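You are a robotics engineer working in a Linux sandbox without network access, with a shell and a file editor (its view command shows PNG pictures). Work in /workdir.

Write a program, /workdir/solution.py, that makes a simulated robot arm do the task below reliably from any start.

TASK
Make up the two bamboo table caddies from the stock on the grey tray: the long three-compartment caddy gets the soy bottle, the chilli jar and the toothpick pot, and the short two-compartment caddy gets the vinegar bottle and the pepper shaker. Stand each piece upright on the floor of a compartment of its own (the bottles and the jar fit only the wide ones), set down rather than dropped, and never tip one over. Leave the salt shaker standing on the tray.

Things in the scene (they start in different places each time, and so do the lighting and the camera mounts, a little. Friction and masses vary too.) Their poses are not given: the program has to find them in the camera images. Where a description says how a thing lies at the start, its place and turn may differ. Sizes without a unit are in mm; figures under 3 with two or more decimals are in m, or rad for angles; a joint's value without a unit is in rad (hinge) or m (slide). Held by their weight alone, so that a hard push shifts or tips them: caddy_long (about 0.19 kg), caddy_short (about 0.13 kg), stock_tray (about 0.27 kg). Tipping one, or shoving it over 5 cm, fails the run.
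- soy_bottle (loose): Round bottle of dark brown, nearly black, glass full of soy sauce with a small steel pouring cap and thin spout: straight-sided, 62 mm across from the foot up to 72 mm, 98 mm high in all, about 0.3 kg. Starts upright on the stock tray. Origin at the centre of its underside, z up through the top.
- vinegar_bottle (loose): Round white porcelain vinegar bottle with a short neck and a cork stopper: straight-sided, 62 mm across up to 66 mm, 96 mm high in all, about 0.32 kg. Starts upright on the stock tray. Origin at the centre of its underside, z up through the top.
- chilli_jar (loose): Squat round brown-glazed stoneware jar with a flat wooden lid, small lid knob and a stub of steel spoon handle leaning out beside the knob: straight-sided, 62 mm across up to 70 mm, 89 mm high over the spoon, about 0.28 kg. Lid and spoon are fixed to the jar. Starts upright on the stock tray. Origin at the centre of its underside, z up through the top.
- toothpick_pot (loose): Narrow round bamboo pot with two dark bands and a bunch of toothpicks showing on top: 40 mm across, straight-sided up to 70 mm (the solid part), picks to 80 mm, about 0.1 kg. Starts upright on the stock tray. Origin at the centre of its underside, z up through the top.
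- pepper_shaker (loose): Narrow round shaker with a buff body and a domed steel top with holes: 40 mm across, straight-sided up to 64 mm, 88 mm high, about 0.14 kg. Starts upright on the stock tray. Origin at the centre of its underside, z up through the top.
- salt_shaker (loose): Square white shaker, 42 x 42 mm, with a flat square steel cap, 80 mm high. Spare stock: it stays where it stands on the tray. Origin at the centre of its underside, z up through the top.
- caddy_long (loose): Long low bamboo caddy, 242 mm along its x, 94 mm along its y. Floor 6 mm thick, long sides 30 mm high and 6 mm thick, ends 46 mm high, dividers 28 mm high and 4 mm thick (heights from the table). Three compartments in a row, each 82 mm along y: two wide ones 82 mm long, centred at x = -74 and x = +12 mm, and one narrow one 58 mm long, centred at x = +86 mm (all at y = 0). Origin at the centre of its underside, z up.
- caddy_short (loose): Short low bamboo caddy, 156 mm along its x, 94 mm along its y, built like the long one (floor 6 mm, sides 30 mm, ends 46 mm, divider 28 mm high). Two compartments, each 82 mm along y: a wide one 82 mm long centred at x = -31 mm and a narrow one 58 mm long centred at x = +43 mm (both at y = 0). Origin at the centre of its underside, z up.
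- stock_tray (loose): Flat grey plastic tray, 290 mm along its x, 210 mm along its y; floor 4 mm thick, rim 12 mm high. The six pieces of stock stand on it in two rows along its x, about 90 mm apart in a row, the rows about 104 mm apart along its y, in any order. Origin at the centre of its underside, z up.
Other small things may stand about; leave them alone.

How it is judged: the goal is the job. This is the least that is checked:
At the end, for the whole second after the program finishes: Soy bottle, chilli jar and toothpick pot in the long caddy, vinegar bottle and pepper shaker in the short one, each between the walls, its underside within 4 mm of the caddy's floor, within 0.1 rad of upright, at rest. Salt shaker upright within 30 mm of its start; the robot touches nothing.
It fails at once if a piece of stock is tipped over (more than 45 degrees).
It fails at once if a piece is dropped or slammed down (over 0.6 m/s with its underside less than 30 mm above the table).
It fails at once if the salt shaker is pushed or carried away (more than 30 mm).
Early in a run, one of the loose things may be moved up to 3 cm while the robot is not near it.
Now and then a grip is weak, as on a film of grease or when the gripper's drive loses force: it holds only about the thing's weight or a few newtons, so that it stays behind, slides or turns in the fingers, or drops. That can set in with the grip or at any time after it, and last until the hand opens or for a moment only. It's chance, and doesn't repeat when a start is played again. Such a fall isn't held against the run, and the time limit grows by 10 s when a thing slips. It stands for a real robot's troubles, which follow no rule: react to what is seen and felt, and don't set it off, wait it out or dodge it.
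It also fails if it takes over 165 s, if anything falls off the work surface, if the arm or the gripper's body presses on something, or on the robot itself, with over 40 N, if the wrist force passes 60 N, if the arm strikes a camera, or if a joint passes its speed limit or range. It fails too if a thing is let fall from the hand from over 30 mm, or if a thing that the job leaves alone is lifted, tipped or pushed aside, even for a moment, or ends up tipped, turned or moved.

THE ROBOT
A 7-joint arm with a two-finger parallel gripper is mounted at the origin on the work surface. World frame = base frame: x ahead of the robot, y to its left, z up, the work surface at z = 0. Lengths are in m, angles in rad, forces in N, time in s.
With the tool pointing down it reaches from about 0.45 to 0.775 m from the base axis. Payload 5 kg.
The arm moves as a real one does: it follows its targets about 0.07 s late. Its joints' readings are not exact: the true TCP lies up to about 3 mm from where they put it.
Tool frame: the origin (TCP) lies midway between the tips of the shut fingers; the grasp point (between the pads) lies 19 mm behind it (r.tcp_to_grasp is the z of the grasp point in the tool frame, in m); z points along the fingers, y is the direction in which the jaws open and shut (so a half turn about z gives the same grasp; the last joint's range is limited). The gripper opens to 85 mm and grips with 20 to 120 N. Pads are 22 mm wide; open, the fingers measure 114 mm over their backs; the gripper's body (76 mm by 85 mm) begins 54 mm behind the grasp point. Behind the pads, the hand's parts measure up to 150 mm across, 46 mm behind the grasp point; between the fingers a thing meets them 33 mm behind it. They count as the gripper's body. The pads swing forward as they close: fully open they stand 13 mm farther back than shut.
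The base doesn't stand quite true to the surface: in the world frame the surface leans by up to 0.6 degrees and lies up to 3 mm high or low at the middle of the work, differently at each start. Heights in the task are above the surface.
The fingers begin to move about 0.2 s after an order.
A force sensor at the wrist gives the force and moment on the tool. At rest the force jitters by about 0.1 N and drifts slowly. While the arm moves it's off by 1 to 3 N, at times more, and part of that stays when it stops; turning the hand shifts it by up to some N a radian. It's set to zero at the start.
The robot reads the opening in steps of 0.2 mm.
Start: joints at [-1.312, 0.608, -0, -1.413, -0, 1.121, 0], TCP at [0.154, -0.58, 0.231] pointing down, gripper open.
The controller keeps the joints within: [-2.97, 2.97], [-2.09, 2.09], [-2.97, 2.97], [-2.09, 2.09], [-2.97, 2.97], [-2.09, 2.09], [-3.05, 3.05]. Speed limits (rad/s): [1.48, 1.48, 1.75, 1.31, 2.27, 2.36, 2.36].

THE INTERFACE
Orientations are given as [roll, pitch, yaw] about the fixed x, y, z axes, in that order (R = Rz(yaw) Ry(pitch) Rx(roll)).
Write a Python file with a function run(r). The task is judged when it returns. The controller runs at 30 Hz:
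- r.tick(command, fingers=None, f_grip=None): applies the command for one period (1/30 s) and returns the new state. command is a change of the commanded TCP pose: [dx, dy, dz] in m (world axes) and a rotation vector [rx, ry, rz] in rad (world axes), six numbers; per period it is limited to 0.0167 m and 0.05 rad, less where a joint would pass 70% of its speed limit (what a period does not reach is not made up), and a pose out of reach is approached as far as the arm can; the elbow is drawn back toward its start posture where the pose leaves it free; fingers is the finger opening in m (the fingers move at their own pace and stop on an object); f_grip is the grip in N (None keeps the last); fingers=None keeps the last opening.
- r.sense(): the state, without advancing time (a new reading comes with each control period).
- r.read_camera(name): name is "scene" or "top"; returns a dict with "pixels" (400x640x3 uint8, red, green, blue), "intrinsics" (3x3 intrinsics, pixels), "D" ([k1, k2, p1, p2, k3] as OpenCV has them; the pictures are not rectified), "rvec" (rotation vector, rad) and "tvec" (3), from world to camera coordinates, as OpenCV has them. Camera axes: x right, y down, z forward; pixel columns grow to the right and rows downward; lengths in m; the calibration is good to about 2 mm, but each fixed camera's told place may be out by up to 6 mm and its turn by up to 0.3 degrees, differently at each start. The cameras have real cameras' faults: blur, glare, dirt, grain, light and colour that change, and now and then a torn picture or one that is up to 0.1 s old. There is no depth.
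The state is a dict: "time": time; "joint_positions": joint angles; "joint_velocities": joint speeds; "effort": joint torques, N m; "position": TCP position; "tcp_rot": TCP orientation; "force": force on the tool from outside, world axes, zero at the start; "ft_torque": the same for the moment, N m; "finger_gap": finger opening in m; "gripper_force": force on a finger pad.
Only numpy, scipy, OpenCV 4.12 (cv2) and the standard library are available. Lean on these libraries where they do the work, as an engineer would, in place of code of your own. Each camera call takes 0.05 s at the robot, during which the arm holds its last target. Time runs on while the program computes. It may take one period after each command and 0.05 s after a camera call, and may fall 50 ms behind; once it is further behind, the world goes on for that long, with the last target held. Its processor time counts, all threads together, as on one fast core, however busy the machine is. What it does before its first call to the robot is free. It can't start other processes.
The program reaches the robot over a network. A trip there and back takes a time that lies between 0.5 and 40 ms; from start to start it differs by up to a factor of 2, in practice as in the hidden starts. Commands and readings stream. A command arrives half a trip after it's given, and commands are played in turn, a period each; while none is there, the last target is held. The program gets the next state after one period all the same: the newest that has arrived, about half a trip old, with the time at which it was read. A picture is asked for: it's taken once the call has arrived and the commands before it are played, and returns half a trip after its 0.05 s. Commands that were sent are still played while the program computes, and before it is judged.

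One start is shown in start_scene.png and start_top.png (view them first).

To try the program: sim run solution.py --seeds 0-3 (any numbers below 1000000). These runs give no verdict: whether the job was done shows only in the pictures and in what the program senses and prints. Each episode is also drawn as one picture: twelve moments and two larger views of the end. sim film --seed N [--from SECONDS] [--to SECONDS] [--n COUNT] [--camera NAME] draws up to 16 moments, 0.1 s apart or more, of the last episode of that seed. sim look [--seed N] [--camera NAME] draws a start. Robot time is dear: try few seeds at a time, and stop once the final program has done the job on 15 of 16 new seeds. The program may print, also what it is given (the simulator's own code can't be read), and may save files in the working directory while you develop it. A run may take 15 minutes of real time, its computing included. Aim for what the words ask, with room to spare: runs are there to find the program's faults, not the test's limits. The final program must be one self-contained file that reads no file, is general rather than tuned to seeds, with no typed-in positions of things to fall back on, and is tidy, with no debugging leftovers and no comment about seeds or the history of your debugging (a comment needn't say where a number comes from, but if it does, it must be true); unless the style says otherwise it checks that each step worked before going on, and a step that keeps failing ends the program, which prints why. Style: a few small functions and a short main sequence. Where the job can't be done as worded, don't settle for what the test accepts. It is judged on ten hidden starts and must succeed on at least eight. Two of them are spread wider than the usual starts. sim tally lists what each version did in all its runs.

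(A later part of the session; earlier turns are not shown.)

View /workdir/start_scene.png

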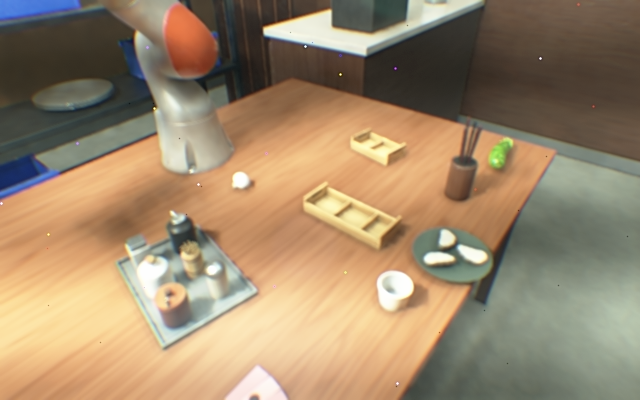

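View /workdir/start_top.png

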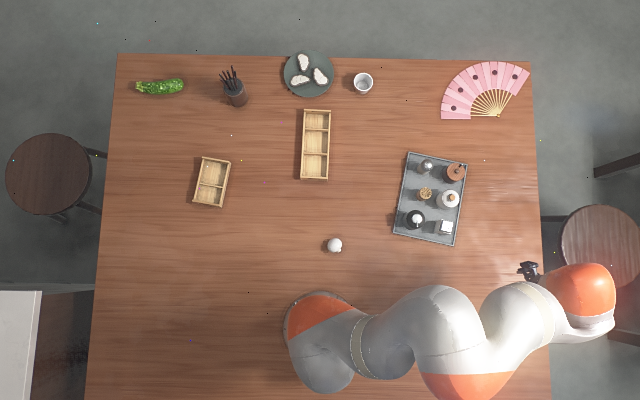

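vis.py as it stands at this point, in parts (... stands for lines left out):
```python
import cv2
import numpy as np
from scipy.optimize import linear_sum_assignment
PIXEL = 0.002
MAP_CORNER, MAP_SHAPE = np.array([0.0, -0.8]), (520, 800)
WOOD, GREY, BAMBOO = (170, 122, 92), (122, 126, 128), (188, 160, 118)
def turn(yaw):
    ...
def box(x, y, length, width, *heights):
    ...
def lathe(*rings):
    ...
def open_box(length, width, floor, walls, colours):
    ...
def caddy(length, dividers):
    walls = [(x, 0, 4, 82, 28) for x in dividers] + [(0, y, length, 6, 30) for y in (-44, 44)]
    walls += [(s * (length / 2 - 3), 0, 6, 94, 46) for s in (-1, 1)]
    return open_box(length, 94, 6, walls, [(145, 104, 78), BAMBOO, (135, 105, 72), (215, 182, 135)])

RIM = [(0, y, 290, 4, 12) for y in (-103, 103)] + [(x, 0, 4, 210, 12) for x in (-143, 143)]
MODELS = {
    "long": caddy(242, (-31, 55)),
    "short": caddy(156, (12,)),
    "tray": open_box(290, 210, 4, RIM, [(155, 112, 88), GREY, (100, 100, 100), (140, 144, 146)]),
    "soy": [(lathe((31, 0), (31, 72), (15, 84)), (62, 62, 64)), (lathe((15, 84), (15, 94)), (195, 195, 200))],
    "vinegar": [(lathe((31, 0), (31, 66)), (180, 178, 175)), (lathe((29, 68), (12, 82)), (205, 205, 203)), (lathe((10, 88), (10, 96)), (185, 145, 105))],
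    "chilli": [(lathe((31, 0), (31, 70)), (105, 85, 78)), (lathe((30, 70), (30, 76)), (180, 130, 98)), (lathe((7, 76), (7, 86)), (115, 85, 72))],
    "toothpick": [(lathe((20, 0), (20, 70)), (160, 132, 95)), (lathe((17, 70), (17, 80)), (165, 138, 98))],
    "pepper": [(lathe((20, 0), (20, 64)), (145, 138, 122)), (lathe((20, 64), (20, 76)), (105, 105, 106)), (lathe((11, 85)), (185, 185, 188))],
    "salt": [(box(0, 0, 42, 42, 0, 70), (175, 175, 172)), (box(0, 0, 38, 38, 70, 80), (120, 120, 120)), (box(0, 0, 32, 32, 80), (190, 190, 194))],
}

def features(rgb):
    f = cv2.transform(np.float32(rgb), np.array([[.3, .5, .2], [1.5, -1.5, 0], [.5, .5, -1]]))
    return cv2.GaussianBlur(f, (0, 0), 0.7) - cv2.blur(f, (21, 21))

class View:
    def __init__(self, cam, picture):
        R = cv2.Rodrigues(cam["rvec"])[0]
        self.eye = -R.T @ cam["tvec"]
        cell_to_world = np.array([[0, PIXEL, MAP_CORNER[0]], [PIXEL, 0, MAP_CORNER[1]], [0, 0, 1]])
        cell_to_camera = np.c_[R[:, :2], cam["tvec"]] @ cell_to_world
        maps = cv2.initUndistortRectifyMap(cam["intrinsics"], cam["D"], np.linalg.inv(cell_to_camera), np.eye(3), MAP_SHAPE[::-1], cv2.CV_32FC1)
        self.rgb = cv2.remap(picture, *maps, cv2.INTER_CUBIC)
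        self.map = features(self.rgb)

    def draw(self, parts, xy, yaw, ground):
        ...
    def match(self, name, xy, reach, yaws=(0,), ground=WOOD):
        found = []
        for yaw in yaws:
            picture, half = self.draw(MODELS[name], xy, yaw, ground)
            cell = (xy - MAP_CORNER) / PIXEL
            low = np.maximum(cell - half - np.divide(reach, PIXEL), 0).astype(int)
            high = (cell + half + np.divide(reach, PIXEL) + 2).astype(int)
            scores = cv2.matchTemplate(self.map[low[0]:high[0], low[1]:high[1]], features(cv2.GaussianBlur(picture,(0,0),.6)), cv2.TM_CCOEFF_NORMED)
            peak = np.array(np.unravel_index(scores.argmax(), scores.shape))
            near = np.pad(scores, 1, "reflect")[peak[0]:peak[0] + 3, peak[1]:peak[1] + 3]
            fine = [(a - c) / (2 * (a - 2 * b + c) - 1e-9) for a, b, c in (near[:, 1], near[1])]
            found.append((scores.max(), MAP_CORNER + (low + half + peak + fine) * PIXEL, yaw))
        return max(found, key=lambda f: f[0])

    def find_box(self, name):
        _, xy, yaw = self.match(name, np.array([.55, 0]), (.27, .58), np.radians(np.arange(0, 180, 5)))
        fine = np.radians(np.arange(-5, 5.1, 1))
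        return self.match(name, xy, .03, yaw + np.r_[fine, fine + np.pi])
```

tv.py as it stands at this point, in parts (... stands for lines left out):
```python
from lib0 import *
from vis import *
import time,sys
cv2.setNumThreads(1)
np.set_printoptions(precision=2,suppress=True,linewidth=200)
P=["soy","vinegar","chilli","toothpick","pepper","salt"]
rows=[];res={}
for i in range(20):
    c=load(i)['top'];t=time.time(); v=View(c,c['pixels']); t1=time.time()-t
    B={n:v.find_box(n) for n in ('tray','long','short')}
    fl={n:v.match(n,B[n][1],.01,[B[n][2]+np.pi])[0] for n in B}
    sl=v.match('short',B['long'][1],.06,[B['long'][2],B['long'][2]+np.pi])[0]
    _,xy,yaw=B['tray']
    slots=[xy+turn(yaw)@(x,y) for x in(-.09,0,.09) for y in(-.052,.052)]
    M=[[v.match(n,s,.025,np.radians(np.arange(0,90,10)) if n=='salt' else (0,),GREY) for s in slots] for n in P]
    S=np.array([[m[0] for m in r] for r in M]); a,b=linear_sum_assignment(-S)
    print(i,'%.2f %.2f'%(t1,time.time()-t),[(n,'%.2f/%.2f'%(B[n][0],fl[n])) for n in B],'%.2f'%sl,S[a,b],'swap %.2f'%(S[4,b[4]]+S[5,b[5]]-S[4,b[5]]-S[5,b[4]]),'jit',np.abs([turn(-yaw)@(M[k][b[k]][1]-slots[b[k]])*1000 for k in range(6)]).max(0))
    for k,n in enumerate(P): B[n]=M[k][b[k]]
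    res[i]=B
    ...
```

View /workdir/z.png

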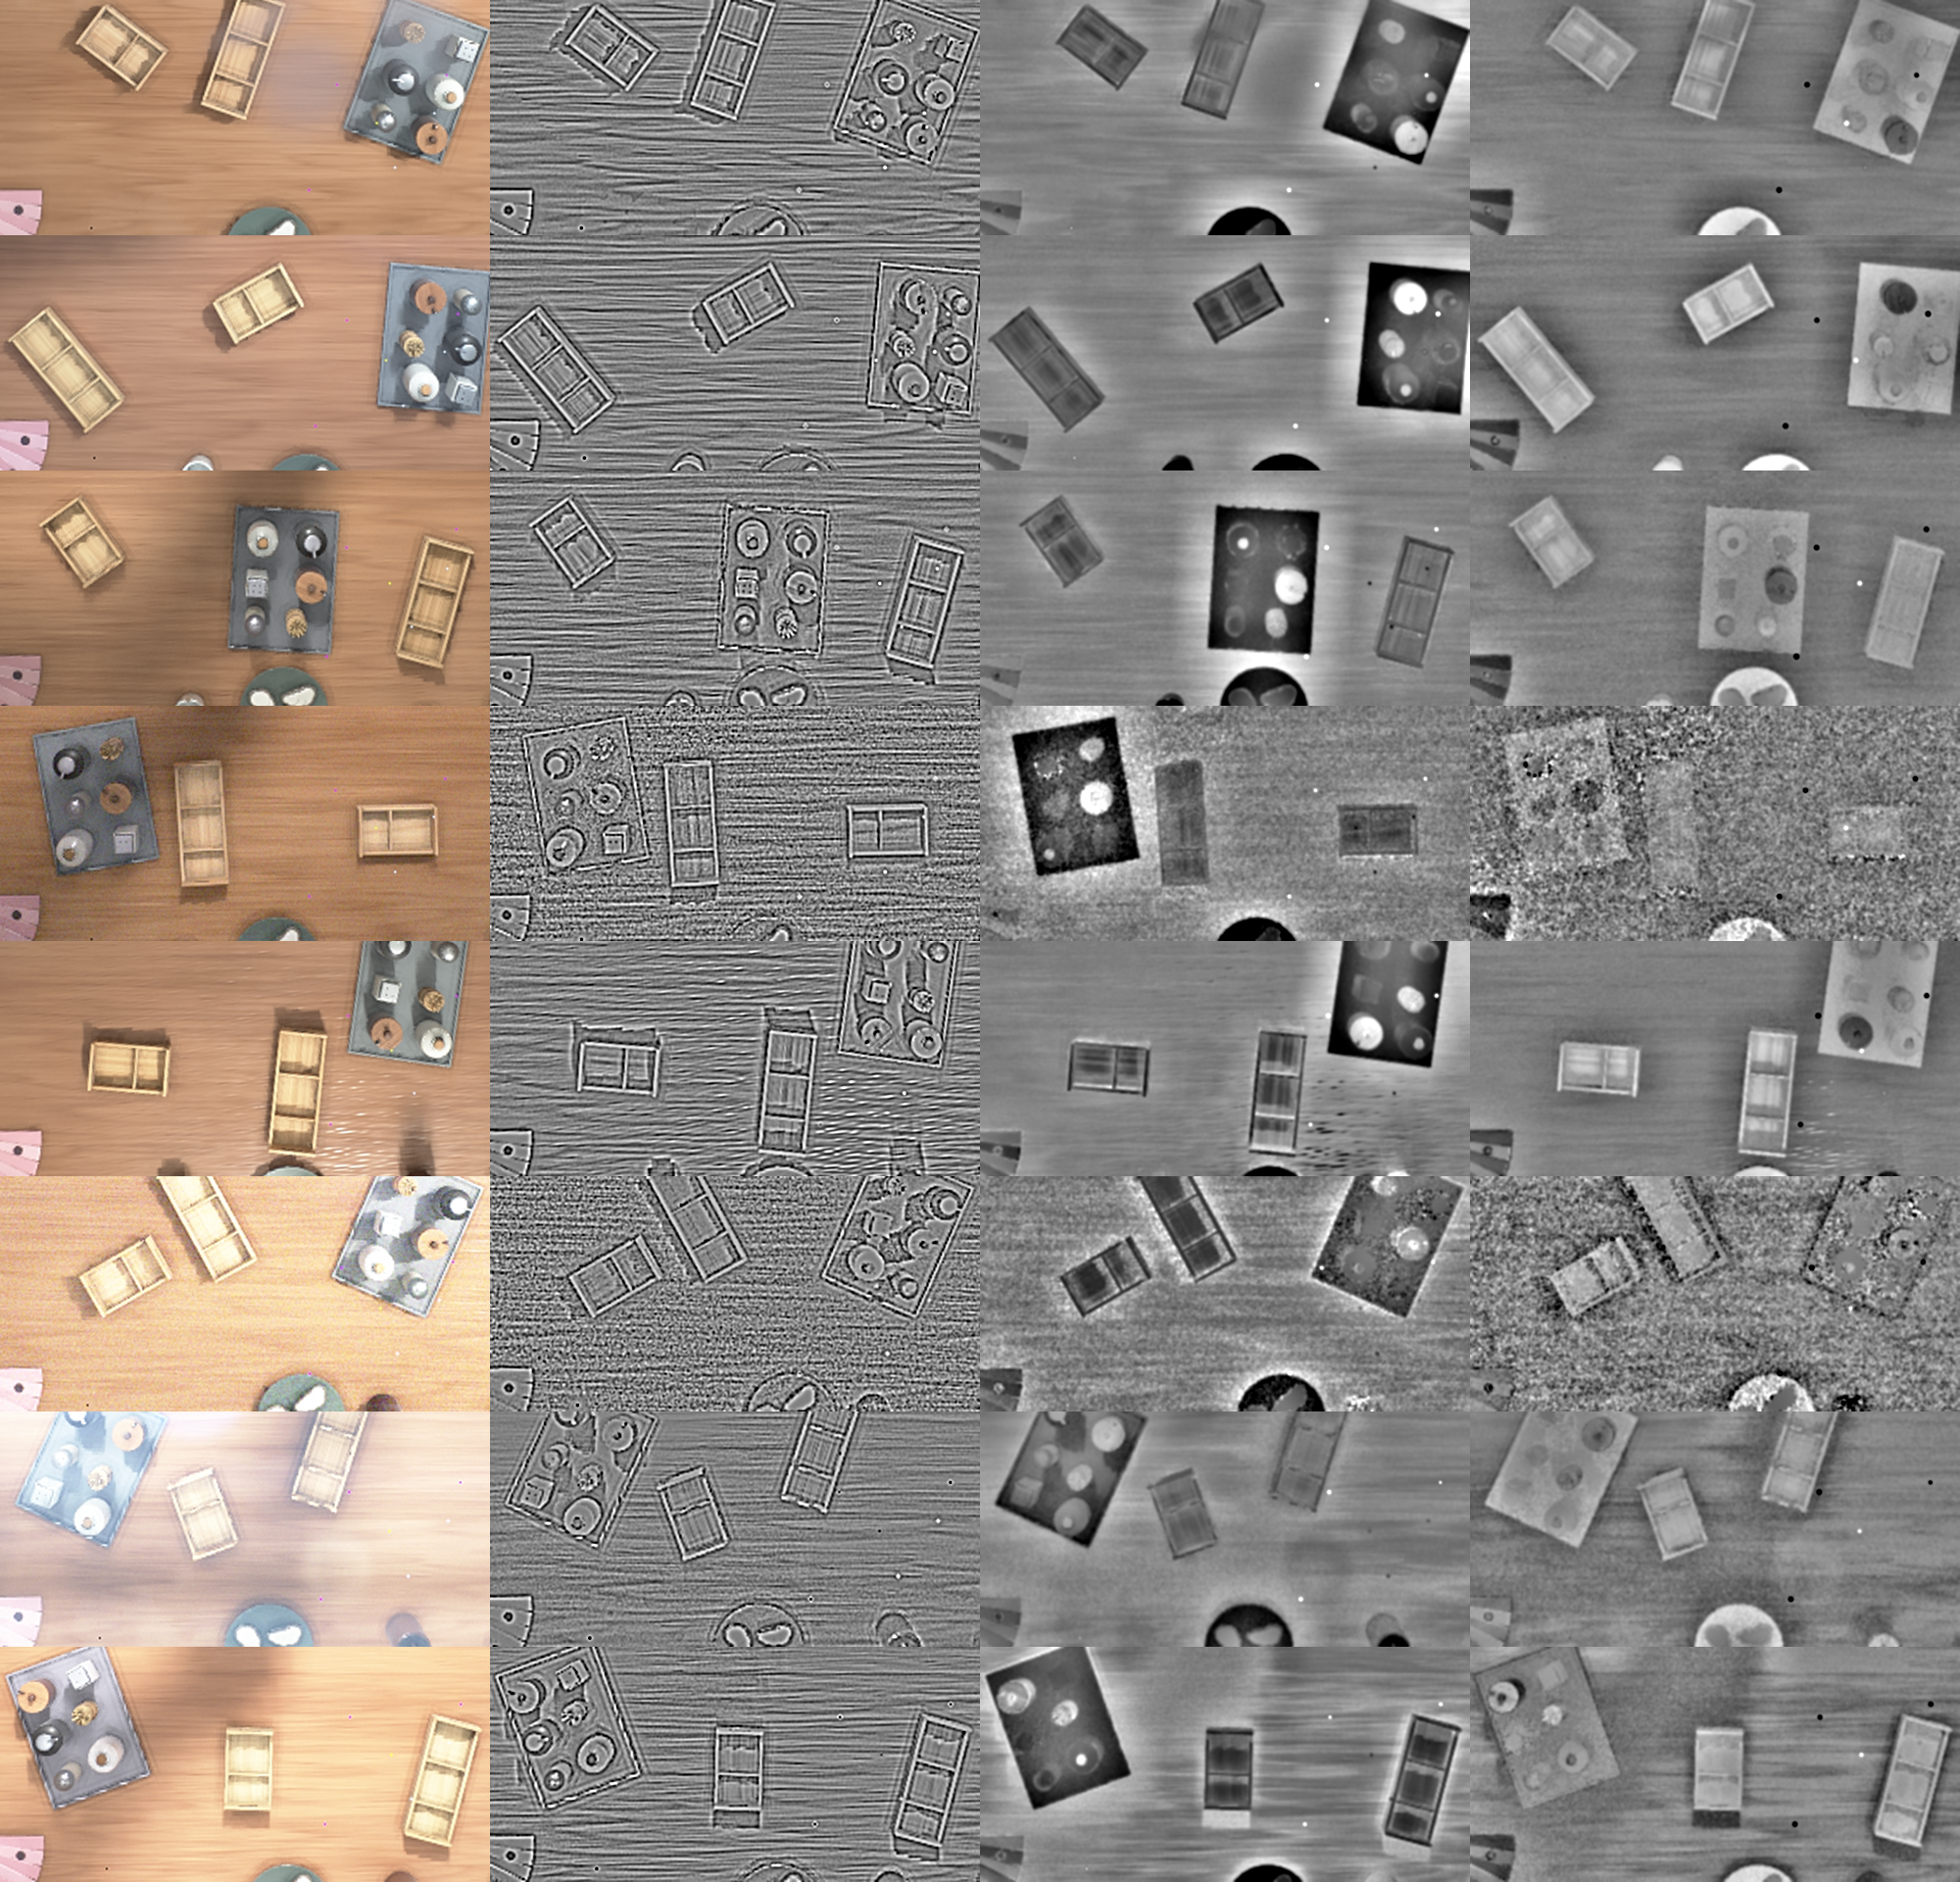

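```bash
cd /workdir; python3 - <<'E'
s=open('vis.py').read()
s=s.replace('''class View:''','''def wall_features(rgb):
    log = np.log(np.maximum(np.float32(rgb), 0) + 10)
    redness = log[..., 0] - log[..., 1]
    ridge = cv2.GaussianBlur(log[..., 1], (0, 0), .8) - cv2.GaussianBlur(log[..., 1], (0, 0), 2)
    ridge /= np.sqrt(cv2.blur(ridge ** 2, (11, 11)) + .025 ** 2)
    return np.dstack([ridge, 1.5*np.tanh((cv2.GaussianBlur(redness, (0, 0), 1) - cv2.blur(redness, (21, 21))) / .06)])

class View:''')
s=s.replace("self.map = features(self.rgb)","self.maps = {f:f(self.rgb) for f in (features, wall_features)}")
s=s.replace("        found = []\n","        found = []\n        F=wall_features if name in ('tray','long','short') else features\n")
s=s.replace("self.map[low[0]:high[0], low[1]:high[1]], features(","self.maps[F][low[0]:high[0], low[1]:high[1]], F(")
s=s.replace("[(145, 104, 78), BAMBOO, (135, 105, 72), (215, 182, 135)]","[(150, 108, 80), BAMBOO, (145, 118, 82), (215, 182, 135)]")
s=s.replace("        return self.match(name, xy, .03, yaw + np.r_[fine, fine + np.pi])","""        s,xy,yaw= self.match(name, xy, .03, yaw + np.r_[fine, fine + np.pi])
        return s,xy,yaw
    def erase(self,name,xy,yaw):
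        o=(MODELS[name][0][0][:,:2]@turn(yaw).T+xy-MAP_CORNER)/PIXEL
        cv2.fillConvexPoly(self.maps[wall_features],cv2.convexHull(np.int32(o[:,::-1])),(0,0))""")
open('vis.py','w').write(s)
s=open('tv.py').read()
a=s.index("    B={n:v.find");b=s.index("    _,xy,yaw=B['tray']")
s=s[:a]+'''    B={};fl={}
    for n in ('tray','long','short'):
        B[n]=v.find_box(n); fl[n]=v.match(n,B[n][1],.03,[B[n][2]+np.pi])[0]
        if n=='short': sl=v.match('long',B[n][1],.06,[B[n][2],B[n][2]+np.pi])[0]
        v.erase(n,*B[n][1:])
'''+s[b:]
s=s.replace("    res[i]=B","    res[i]=B; print('   gaps',np.sort([np.linalg.norm(B[p][1]-B[q][1])*1000-sum(31 if x in P[:3] else 20 for x in (p,q)) for p in P for q in P if p<q])[:4],'radii',np.sort([np.linalg.norm(B[p][1]) for p in P])[[0,-1]])")
open('tv.py','w').write(s)
E
python3 tv.py
```

View /workdir/z2.png

```text
0 0.03 2.16 [('tray', '0.64/0.64'), ('long', '0.67/0.63'), ('short', '0.64/0.60')] 0.42 [0.78 0.69 0.68 0.59 0.6  0.48] swap 0.54 jit [ 4.13 14.07]
   gaps [28.76 29.94 34.26 42.27] radii [0.52 0.7 ]
1 0.02 2.15 [('tray', '0.64/0.64'), ('long', '0.61/0.55'), ('short', '0.71/0.69')] 0.47 [0.64 0.73 0.78 0.55 0.48 0.38] swap 0.48 jit [10.31 25.26]
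   gaps [27.12 28.7  31.09 39.53] radii [0.58 0.78]
2 0.02 2.12 [('tray', '0.60/0.60'), ('long', '0.60/0.53'), ('short', '0.63/0.59')] 0.40 [0.64 0.76 0.71 0.58 0.53 0.33] swap 0.19 jit [ 8.19 21.74]
   gaps [30.52 39.55 42.18 42.75] radii [0.53 0.72]
3 0.02 2.13 [('tray', '0.61/0.61'), ('long', '0.63/0.55'), ('short', '0.64/0.59')] 0.43 [0.82 0.68 0.75 0.49 0.51 0.49] swap 0.50 jit [ 8.93 26.24]
   gaps [29.96 29.99 30.94 33.67] radii [0.48 0.66]
4 0.02 2.13 [('tray', '0.58/0.58'), ('long', '0.62/0.57'), ('short', '0.60/0.56')] 0.41 [0.77 0.85 0.75 0.58 0.5  0.74] swap 0.67 jit [15.74 22.85]
   gaps [26.66 28.08 32.25 32.97] radii [0.47 0.65]
5 0.02 2.19 [('tray', '0.61/0.61'), ('long', '0.75/0.68'), ('short', '0.63/0.59')] 0.41 [0.67 0.73 0.79 0.55 0.51 0.52] swap 0.50 jit [18.75 18.22]
   gaps [20.89 30.05 31.14 33.93] radii [0.52 0.69]
6 0.02 2.18 [('tray', '0.59/0.59'), ('long', '0.61/0.56'), ('short', '0.58/0.53')] 0.39 [0.82 0.73 0.77 0.65 0.45 0.61] swap 0.49 jit [ 9.54 25.47]
   gaps [26.96 30.02 31.04 39.41] radii [0.5  0.71]
7 0.02 2.16 [('tray', '0.67/0.67'), ('long', '0.59/0.48'), ('short', '0.55/0.50')] 0.34 [0.74 0.65 0.63 0.53 0.68 0.54] swap 0.75 jit [10.41 12.43]
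   gaps [27.7  29.49 36.69 42.49] radii [0.45 0.65]
8 0.02 2.31 [('tray', '0.61/0.61'), ('long', '0.59/0.53'), ('short', '0.63/0.58')] 0.41 [0.71 0.71 0.66 0.59 0.57 0.43] swap 0.58 jit [10.82 22.97]
   gaps [28.96 30.44 31.41 35.66] radii [0.48 0.65]
9 0.02 2.27 [('tray', '0.48/0.48'), ('long', '0.58/0.53'), ('short', '0.54/0.52')] 0.34 [0.73 0.52 0.5  0.47 0.46 0.36] swap 0.41 jit [ 9.75 14.18]
   gaps [28.53 28.84 35.21 35.97] radii [0.48 0.65]
10 0.02 2.08 [('tray', '0.64/0.64'), ('long', '0.70/0.63'), ('short', '0.67/0.64')] 0.44 [0.68 0.66 0.74 0.55 0.65 0.4 ] swap 0.48 jit [11.02 11.59]
   gaps [27.87 31.1  32.27 42.97] radii [0.49 0.68]
11 0.02 2.08 [('tray', '0.56/0.56'), ('long', '0.45/0.41'), ('short', '0.40/0.40')] 0.30 [0.52 0.59 0.65 0.63 0.38 0.47] swap 0.38 jit [16.63 20.03]
   gaps [29.34 36.56 43.41 44.63] radii [0.44 0.64]
12 0.02 2.14 [('tray', '0.64/0.64'), ('long', '0.67/0.58'), ('short', '0.65/0.60')] 0.44 [0.83 0.67 0.73 0.59 0.51 0.58] swap 0.59 jit [11.   12.91]
   gaps [24.05 29.93 30.01 39.63] radii [0.52 0.71]
13 0.02 2.14 [('tray', '0.61/0.61'), ('long', '0.61/0.53'), ('short', '0.57/0.53')] 0.33 [0.79 0.71 0.72 0.43 0.64 0.55] swap 0.56 jit [10.46 12.02]
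   gaps [28.77 33.08 37.12 37.73] radii [0.52 0.72]
14 0.02 2.19 [('tray', '0.65/0.65'), ('long', '0.35/0.28'), ('short', '0.36/0.31')] 0.32 [0.76 0.8  0.75 0.41 0.75 0.65] swap 0.83 jit [16.06 24.6 ]
   gaps [31.8  32.32 33.25 33.82] radii [0.44 0.62]
15 0.02 2.17 [('tray', '0.61/0.61'), ('long', '0.67/0.59'), ('short', '0.59/0.54')] 0.39 [0.87 0.66 0.72 0.43 0.74 0.52] swap 0.60 jit [17.73 20.91]
   gaps [25.2 31.7 35.8 37.8] radii [0.44 0.62]
16 0.02 2.16 [('tray', '0.62/0.62'), ('long', '0.77/0.70'), ('short', '0.60/0.54')] 0.41 [0.74 0.7  0.72 0.66 0.75 0.63] swap 0.82 jit [ 2.64 26.24]
   gaps [28.19 38.93 39.09 40.56] radii [0.5  0.69]
17 0.02 2.13 [('tray', '0.60/0.60'), ('long', '0.67/0.60'), ('short', '0.68/0.61')] 0.47 [0.7  0.75 0.76 0.74 0.23 0.62] swap 0.32 jit [17.3  20.14]
   gaps [28.31 32.81 35.4  36.7 ] radii [0.48 0.67]
18 0.02 2.11 [('tray', '0.56/0.56'), ('long', '0.62/0.57'), ('short', '0.71/0.67')] 0.48 [0.64 0.82 0.63 0.47 0.43 0.49] swap 0.35 jit [20.43 19.33]
   gaps [26.75 31.08 31.98 33.72] radii [0.51 0.69]
19 0.02 2.12 [('tray', '0.61/0.61'), ('long', '0.62/0.53'), ('short', '0.65/0.59')] 0.41 [0.77 0.74 0.79 0.6  0.46 0.7 ] swap 0.49 jit [ 6.36 22.85]
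   gaps [26.95 29.36 34.89 36.61] radii [0.49 0.69]
```

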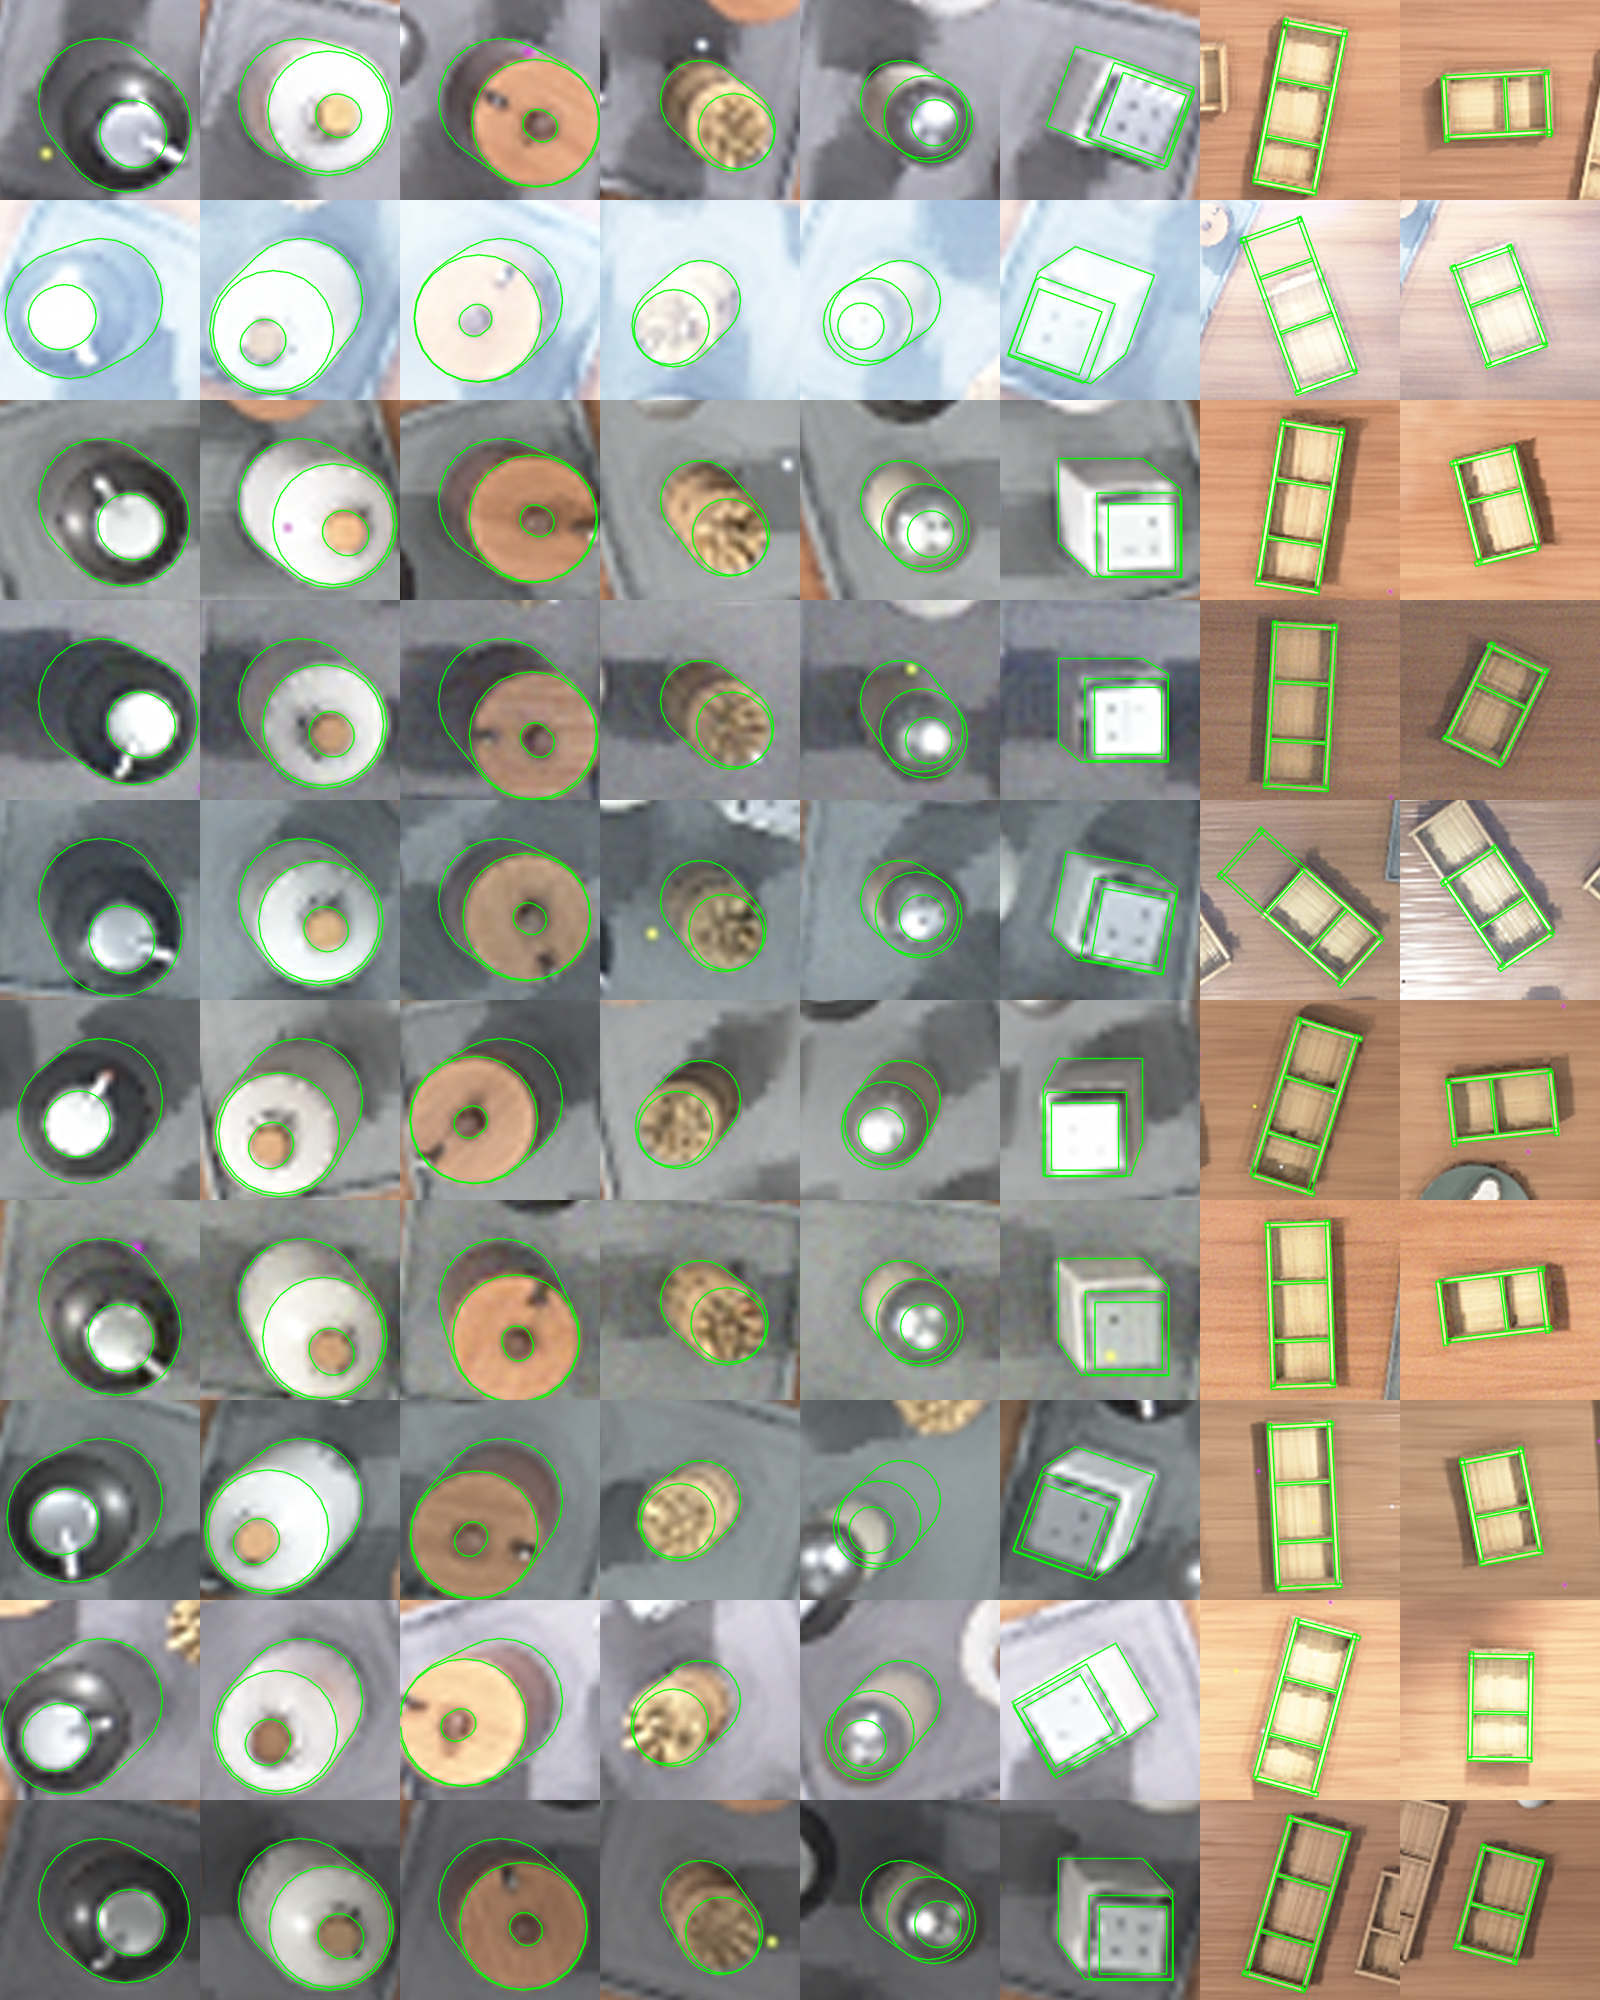

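```bash
cd /workdir; cat > part1.py <<'E'
"""Make up two table caddies from the stock on a tray.

Things are found by matching drawn models against the camera pictures, rectified onto the table.
The offset between camera and arm is measured on pieces that the fingers have centred.
Every descent is guarded by the wrist force, and every set-down is checked by touch and by sight.
"""
import itertools
from collections import namedtuple

import cv2
import numpy as np
from scipy.ndimage import maximum_filter
from scipy.spatial.transform import Rotation

# Lengths in m. grip: height of the TCP above the piece's underside; slot: x of its compartment.
Piece = namedtuple("Piece", "radius height mass grip caddy slot")
PIECES = {
    "soy": Piece(0.031, 0.098, 0.30, 0.042, "long", -0.074),
    "chilli": Piece(0.031, 0.089, 0.28, 0.040, "long", 0.012),
    "toothpick": Piece(0.020, 0.080, 0.10, 0.034, "long", 0.086),
    "vinegar": Piece(0.031, 0.096, 0.32, 0.038, "short", -0.031),
    "pepper": Piece(0.020, 0.088, 0.14, 0.037, "short", 0.043),
    "salt": Piece(0.030, 0.080, None, None, None, None),
}
BOXES = {"tray": (0.290, 0.210), "long": (0.242, 0.094), "short": (0.156, 0.094)}
Pose = namedtuple("Pose", "score xy yaw")

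PIXEL, MAP_CORNER, MAP_SIZE = 0.002, np.array([-0.1, -0.9]), (900, 600)
WOOD, GREY, BAMBOO = (170, 122, 92), (122, 126, 128), (188, 160, 118)


class Failure(Exception):
    """A step that cannot be made to work."""


def turn(yaw):
    return np.array([[np.cos(yaw), -np.sin(yaw)], [np.sin(yaw), np.cos(yaw)]])


# ---- Models: lists of (corners of a convex part, colour) in drawing order, sizes given in mm ----

def block(x, y, length, width, *heights):
    return np.array([(x + i * length, y + j * width, z)
                     for i in (-0.5, 0.5) for j in (-0.5, 0.5) for z in heights]) / 1000


def lathe(*rings):
    angles = np.linspace(0, 2 * np.pi, 24, endpoint=False)
    return np.array([(radius * np.cos(a), radius * np.sin(a), z) for radius, z in rings for a in angles]) / 1000


def open_box(length, width, walls, floor_colour, side_colour, top_colour):
    return ([(block(0, 0, length + 6, width + 6, 0), (150, 108, 80)), (block(0, 0, length, width, 5), floor_colour)]
            + [(block(x, y, a + 4, b + 4, 0, height), side_colour) for x, y, a, b, height in walls]
            + [(block(*wall), top_colour) for wall in walls])


def caddy_model(length, dividers):
    walls = ([(x, 0, 4, 82, 28) for x in dividers] + [(0, y, length, 6, 30) for y in (-44, 44)]
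             + [(side * (length / 2 - 3), 0, 6, 94, 46) for side in (-1, 1)])
    return open_box(length, 94, walls, BAMBOO, (145, 118, 82), (215, 182, 135))


def on_floor(*parts):
    return [(corners + (0, 0, 0.005), colour) for corners, colour in parts]


MODELS = {
    "long": caddy_model(242, (-31, 55)),
    "short": caddy_model(156, (12,)),
    "tray": open_box(290, 210, [(0, y, 290, 4, 12) for y in (-103, 103)] + [(x, 0, 4, 210, 12) for x in (-143, 143)],
                     GREY, (100, 100, 100), (140, 144, 146)),
    "soy": on_floor((lathe((31, 0), (31, 72), (15, 84)), (62, 62, 64)),
                    (lathe((15, 84), (15, 94)), (195, 195, 200))),
    "vinegar": on_floor((lathe((31, 0), (31, 66)), (180, 178, 175)),
                        (lathe((29, 68), (12, 82)), (205, 205, 203)),
                        (lathe((10, 88), (10, 96)), (185, 145, 105))),
    "chilli": on_floor((lathe((31, 0), (31, 70)), (105, 85, 78)),
                       (lathe((30, 70), (30, 76)), (180, 130, 98)),
                       (lathe((7, 76), (7, 86)), (115, 85, 72))),
    "toothpick": on_floor((lathe((20, 0), (20, 70)), (145, 118, 85)),
                          (lathe((20, 70)), (185, 155, 112)),
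                          (lathe((15, 78)), (155, 128, 90))),
    "pepper": on_floor((lathe((20, 0), (20, 64)), (145, 138, 122)),
                       (lathe((20, 64), (19, 76)), (95, 95, 96)),
                       (lathe((14, 82)), (135, 135, 137)),
                       (lathe((9, 86)), (175, 175, 178))),
    "salt": on_floor((block(0, 0, 42, 42, 0, 70), (175, 175, 172)),
                     (block(0, 0, 38, 38, 70, 80), (120, 120, 120)),
                     (block(0, 0, 32, 32, 80), (180, 180, 184))),
}


# ---- Vision ----

def smooth(image, sigma):
    return cv2.GaussianBlur(image, (0, 0), sigma)


def piece_features(rgb):
    """Local contrast of brightness and colour, and the direction of edges whatever their sign."""
    opponent = smooth(cv2.transform(rgb, np.array([[0.3, 0.5, 0.2], [1.5, -1.5, 0], [0.5, 0.5, -1]])), 0.7)
    gx, gy = np.gradient(opponent[..., 0])
    edges = np.dstack([gx * gx - gy * gy, 2 * gx * gy]) / (gx * gx + gy * gy + 25)[..., None]
    return np.dstack([np.tanh((opponent - cv2.blur(opponent, (21, 21))) / 40), 0.6 * edges])


def box_features(rgb):
    """Thin bright lines (wall tops) and redness, which shadows hardly change."""
    red, green, _ = cv2.split(np.log(np.maximum(rgb, 0) + 10))
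    ridges = smooth(green, 0.8) - smooth(green, 2)
    redness = smooth(red - green, 1) - cv2.blur(red - green, (21, 21))
    return np.dstack([ridges / np.sqrt(cv2.blur(ridges ** 2, (11, 11)) + 0.025 ** 2), 1.5 * np.tanh(redness / 0.06)])


def peaks(scores, count):
    """The highest local maxima, as (score, sub-pixel place)."""
    places = np.argwhere(scores == maximum_filter(scores, 15))
    padded = np.pad(scores, 1, "reflect")
    for i, j in places[np.argsort(-scores[tuple(places.T)])[:count]]:
        fine = [(a - c) / (2 * (a - 2 * b + c) - 1e-9) for a, b, c in (padded[i:i + 3, j + 1], padded[i + 1, j:j + 3])]
        yield scores[i, j], np.add((i, j), fine)


class View:
    """One camera's picture, cleaned over several frames and mapped onto the table plane."""

    def __init__(self, r, camera):
        frames = [r.read_camera(camera) for _ in range(5)]
        stack, lens = np.float32([frame["pixels"] for frame in frames]), frames[0]
        picture = (stack.sum(0) - stack.max(0) - stack.min(0)) / 3
        rotation = cv2.Rodrigues(lens["rvec"])[0]
        cell_to_table = np.array([[0, PIXEL, MAP_CORNER[0]], [PIXEL, 0, MAP_CORNER[1]], [0, 0, 1]])
        camera_to_cell = np.linalg.inv(np.c_[rotation[:, :2], lens["tvec"]] @ cell_to_table)
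        lookup = cv2.initUndistortRectifyMap(lens["intrinsics"], lens["D"], camera_to_cell, np.eye(3),
                                             MAP_SIZE, cv2.CV_32FC1)
        self.rgb = cv2.remap(picture, *lookup, cv2.INTER_CUBIC)
        self.eye = -rotation.T @ lens["tvec"]
        self.blur = 0.6 if camera == "top" else 1.3

    def draw(self, name, xy, yaw, ground):
        """How the thing would look at this pose; its origin is the middle of the drawing."""
        outlines = []
        for corners, _ in MODELS[name]:
            flat, z = corners[:, :2] @ turn(yaw).T, corners[:, 2:]
            outlines.append((flat + (flat + xy - self.eye[:2]) * z / (self.eye[2] - z)) / PIXEL)
        half = np.abs(np.vstack(outlines)).max(0).astype(int) + 5
        canvas = np.tile(np.uint8(ground), (*(8 * half + 4), 1))
        for outline, (_, colour) in zip(outlines, MODELS[name]):
            hull = cv2.convexHull(np.int32(((outline + half) * 4 + 1.5)[:, ::-1] * 16))
            cv2.fillConvexPoly(canvas, hull, colour, shift=4)
        return smooth(np.float32(cv2.resize(canvas, None, fx=0.25, fy=0.25, interpolation=cv2.INTER_AREA)), self.blur)

    def match(self, name, xy, reach, yaws=(0,), ground=WOOD, count=1):
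        """The thing's best poses within reach of xy, best first, at distinct places."""
        features = box_features if name in BOXES else piece_features
        drawings = [features(self.draw(name, xy, yaw, ground)) for yaw in yaws]
        centre, span = np.int32((xy - MAP_CORNER) / PIXEL), np.int32(np.divide(reach, PIXEL)) + 1
        border = np.max([drawing.shape[:2] for drawing in drawings], 0) // 2 + 10
        size = 2 * (span + border) + 1
        seen = features(cv2.getRectSubPix(self.rgb, size[::-1].tolist(), centre[::-1].tolist()))
        poses = []
        for yaw, drawing in zip(yaws, drawings):
            i, j = border - np.array(drawing.shape[:2]) // 2
            scores = cv2.matchTemplate(seen[i:-i, j:-j], drawing, cv2.TM_CCOEFF_NORMED)
            poses += [Pose(score, MAP_CORNER + (centre - span + place) * PIXEL, yaw)
                      for score, place in peaks(scores, count)]
        best = []
        for pose in sorted(poses, key=lambda pose: -pose.score):
            if len(best) < count and all(np.linalg.norm(pose.xy - other.xy) > 0.03 for other in best):
                best.append(pose)
        return best


def footprint(name, pose):
    if name in PIECES:
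        return np.float32(lathe((1000 * PIECES[name].radius, 0))[:, :2] + pose.xy)
    return cv2.boxPoints((pose.xy, BOXES[name], np.degrees(pose.yaw)))


def best_layout(candidates):
    """One candidate pose for each thing: the highest total score with no two things overlapping."""
    layouts = [{}]
    for name, poses in candidates.items():
        layouts = [{**layout, name: pose} for layout, pose in itertools.product(layouts, poses)
                   if not any(cv2.intersectConvexConvex(1000 * footprint(name, pose), 1000 * footprint(*other))[0] > 100
                              for other in layout.items())]
        layouts = sorted(layouts, key=lambda layout: -sum(pose.score for pose in layout.values()))[:12]
    if not layouts:
        raise Failure("cannot make out " + ", ".join(candidates))
    return layouts[0]


def box_candidates(top, side, name):
    """Likely poses of a tray or caddy anywhere in reach, either way round, scored by both cameras."""
    for rough in top.match(name, np.array([0.52, 0]), (0.3, 0.62), np.radians(range(0, 180, 5)),
                           count=1 if name == "tray" else 6):
        for yaw in (rough.yaw, rough.yaw + np.pi):
            pose = top.match(name, rough.xy, 0.025, yaw + np.radians(range(-4, 5)))[0]
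            yield pose._replace(score=(pose.score + side.match(name, pose.xy, 0.025, [pose.yaw])[0].score) / 2)


def piece_candidates(top, name, xy, reach, ground):
    return top.match(name, xy, reach, np.radians(range(0, 90, 10)) if name == "salt" else [0], ground, count=6)


def inside(name, pose, xy):
    return bool(np.all(np.abs((xy - pose.xy) @ turn(pose.yaw)) < np.divide(BOXES[name], 2)))
E
cat > tv.py <<'E'
from part1 import *
import time,sys,pickle
cv2.setNumThreads(1)
np.set_printoptions(precision=2,suppress=True,linewidth=200)
class R:
    def __init__(s,i): s.d=pickle.load(open(f'data/s{i}.pkl','rb'))
    def read_camera(s,c): return s.d[c].pop(0)
def crop(v,n,p,S=160):
    _,xy,yaw=p; h=28 if n in PIECES else 75; k=S/(2*h)
    cell=(xy-MAP_CORNER)/PIXEL
    im=cv2.warpAffine(v.rgb,np.array([[k,0,S/2-k*cell[1]],[0,k,S/2-k*cell[0]]]),(S,S),flags=cv2.INTER_CUBIC)
    im=cv2.normalize(im,None,0,255,cv2.NORM_MINMAX).astype(np.uint8)[...,::-1].copy()
    for pts,_ in (MODELS[n][:2] if n in PIECES else MODELS[n][-(6 if n=='long' else 5):]):
        f=pts[:,:2]@turn(yaw).T; o=(f+(f+xy-v.eye[:2])*pts[:,2:]/(v.eye[2]-pts[:,2:]))/PIXEL
        for q in o: cv2.circle(im,np.int32((q[::-1]*k+S/2)*16),14,(0,255,0),-1,cv2.LINE_AA,4)
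    return im
if __name__=='__main__':
  rows=[]
  for i in range(int(sys.argv[1]),int(sys.argv[1])+20):
    r=R(i);t=time.time(); v=View(r,'top'); s=View(r,'scene'); t1=time.time()-t
    C={n:list(box_candidates(v,s,n)) for n in BOXES}; B=best_layout(C); t2=time.time()-t
    D={n:[p for p in piece_candidates(v,n,B['tray'].xy,.15,GREY) if inside('tray',B['tray'],p.xy)] for n in PIECES}
    B.update(best_layout(D))
    fl=lambda V,n:V.match(n,B[n].xy,.025,[B[n].yaw])[0].score-V.match(n,B[n].xy,.025,[B[n].yaw+np.pi])[0].score
    print(i,'%.2f %.2f %.2f'%(t1,t2,time.time()-t),*['%s %.2f flip %.3f %.3f'%(n,B[n][0],fl(v,n),fl(s,n)) for n in ('long','short')],*['%s %.2f/%.2f'%(n[:3],B[n][0],max([p.score for p in D[n] if p is not B[n]]+[0])) for n in PIECES],(s.match('long',B['long'].xy,.025,[B['long'].yaw])[0].xy-B['long'].xy)*1000)
    rows.append(np.hstack([crop(v,n,B[n],120) for n in list(PIECES)+['long','short']]))
  cv2.imwrite('z.png',np.hstack([np.vstack(rows[:10]),np.vstack(rows[10:])]))
E
python3 tv.py 0
```

View /workdir/z.png

```text
Traceback (most recent call last):
  File "/workdir/tv.py", line 22, in <module>
    D={n:[p for p in piece_candidates(v,n,B['tray'].xy,.15,GREY) if inside('tray',B['tray'],p.xy)] for n in PIECES}
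                     ~~~~~~~~~~~~~~~~^^^^^^^^^^^^^^^^^^^^^^^^^^^
  File "/workdir/part1.py", line 204, in piece_candidates
    return top.match(name, xy, reach, np.radians(range(0, 90, 10)) if name == "salt" else [0], ground, count=6)
           ~~~~~~~~~^^^^^^^^^^^^^^^^^^^^^^^^^^^^^^^^^^^^^^^^^^^^^^^^^^^^^^^^^^^^^^^^^^^^^^^^^^^^^^^^^^^^^^^^^^^
  File "/workdir/part1.py", line 165, in match
    scores = cv2.matchTemplate(seen[i:-i, j:-j], drawing, cv2.TM_CCOEFF_NORMED)
cv2.error: OpenCV(4.12.0) /io/opencv/modules/core/src/mean.dispatch.cpp:244: error: (-215:Assertion failed) mean_mat.type() == CV_64F && mean_mat.isContinuous() && (mean_mat.cols == 1 || mean_mat.rows == 1) && dcn >= cn in function 'meanStdDev'
```

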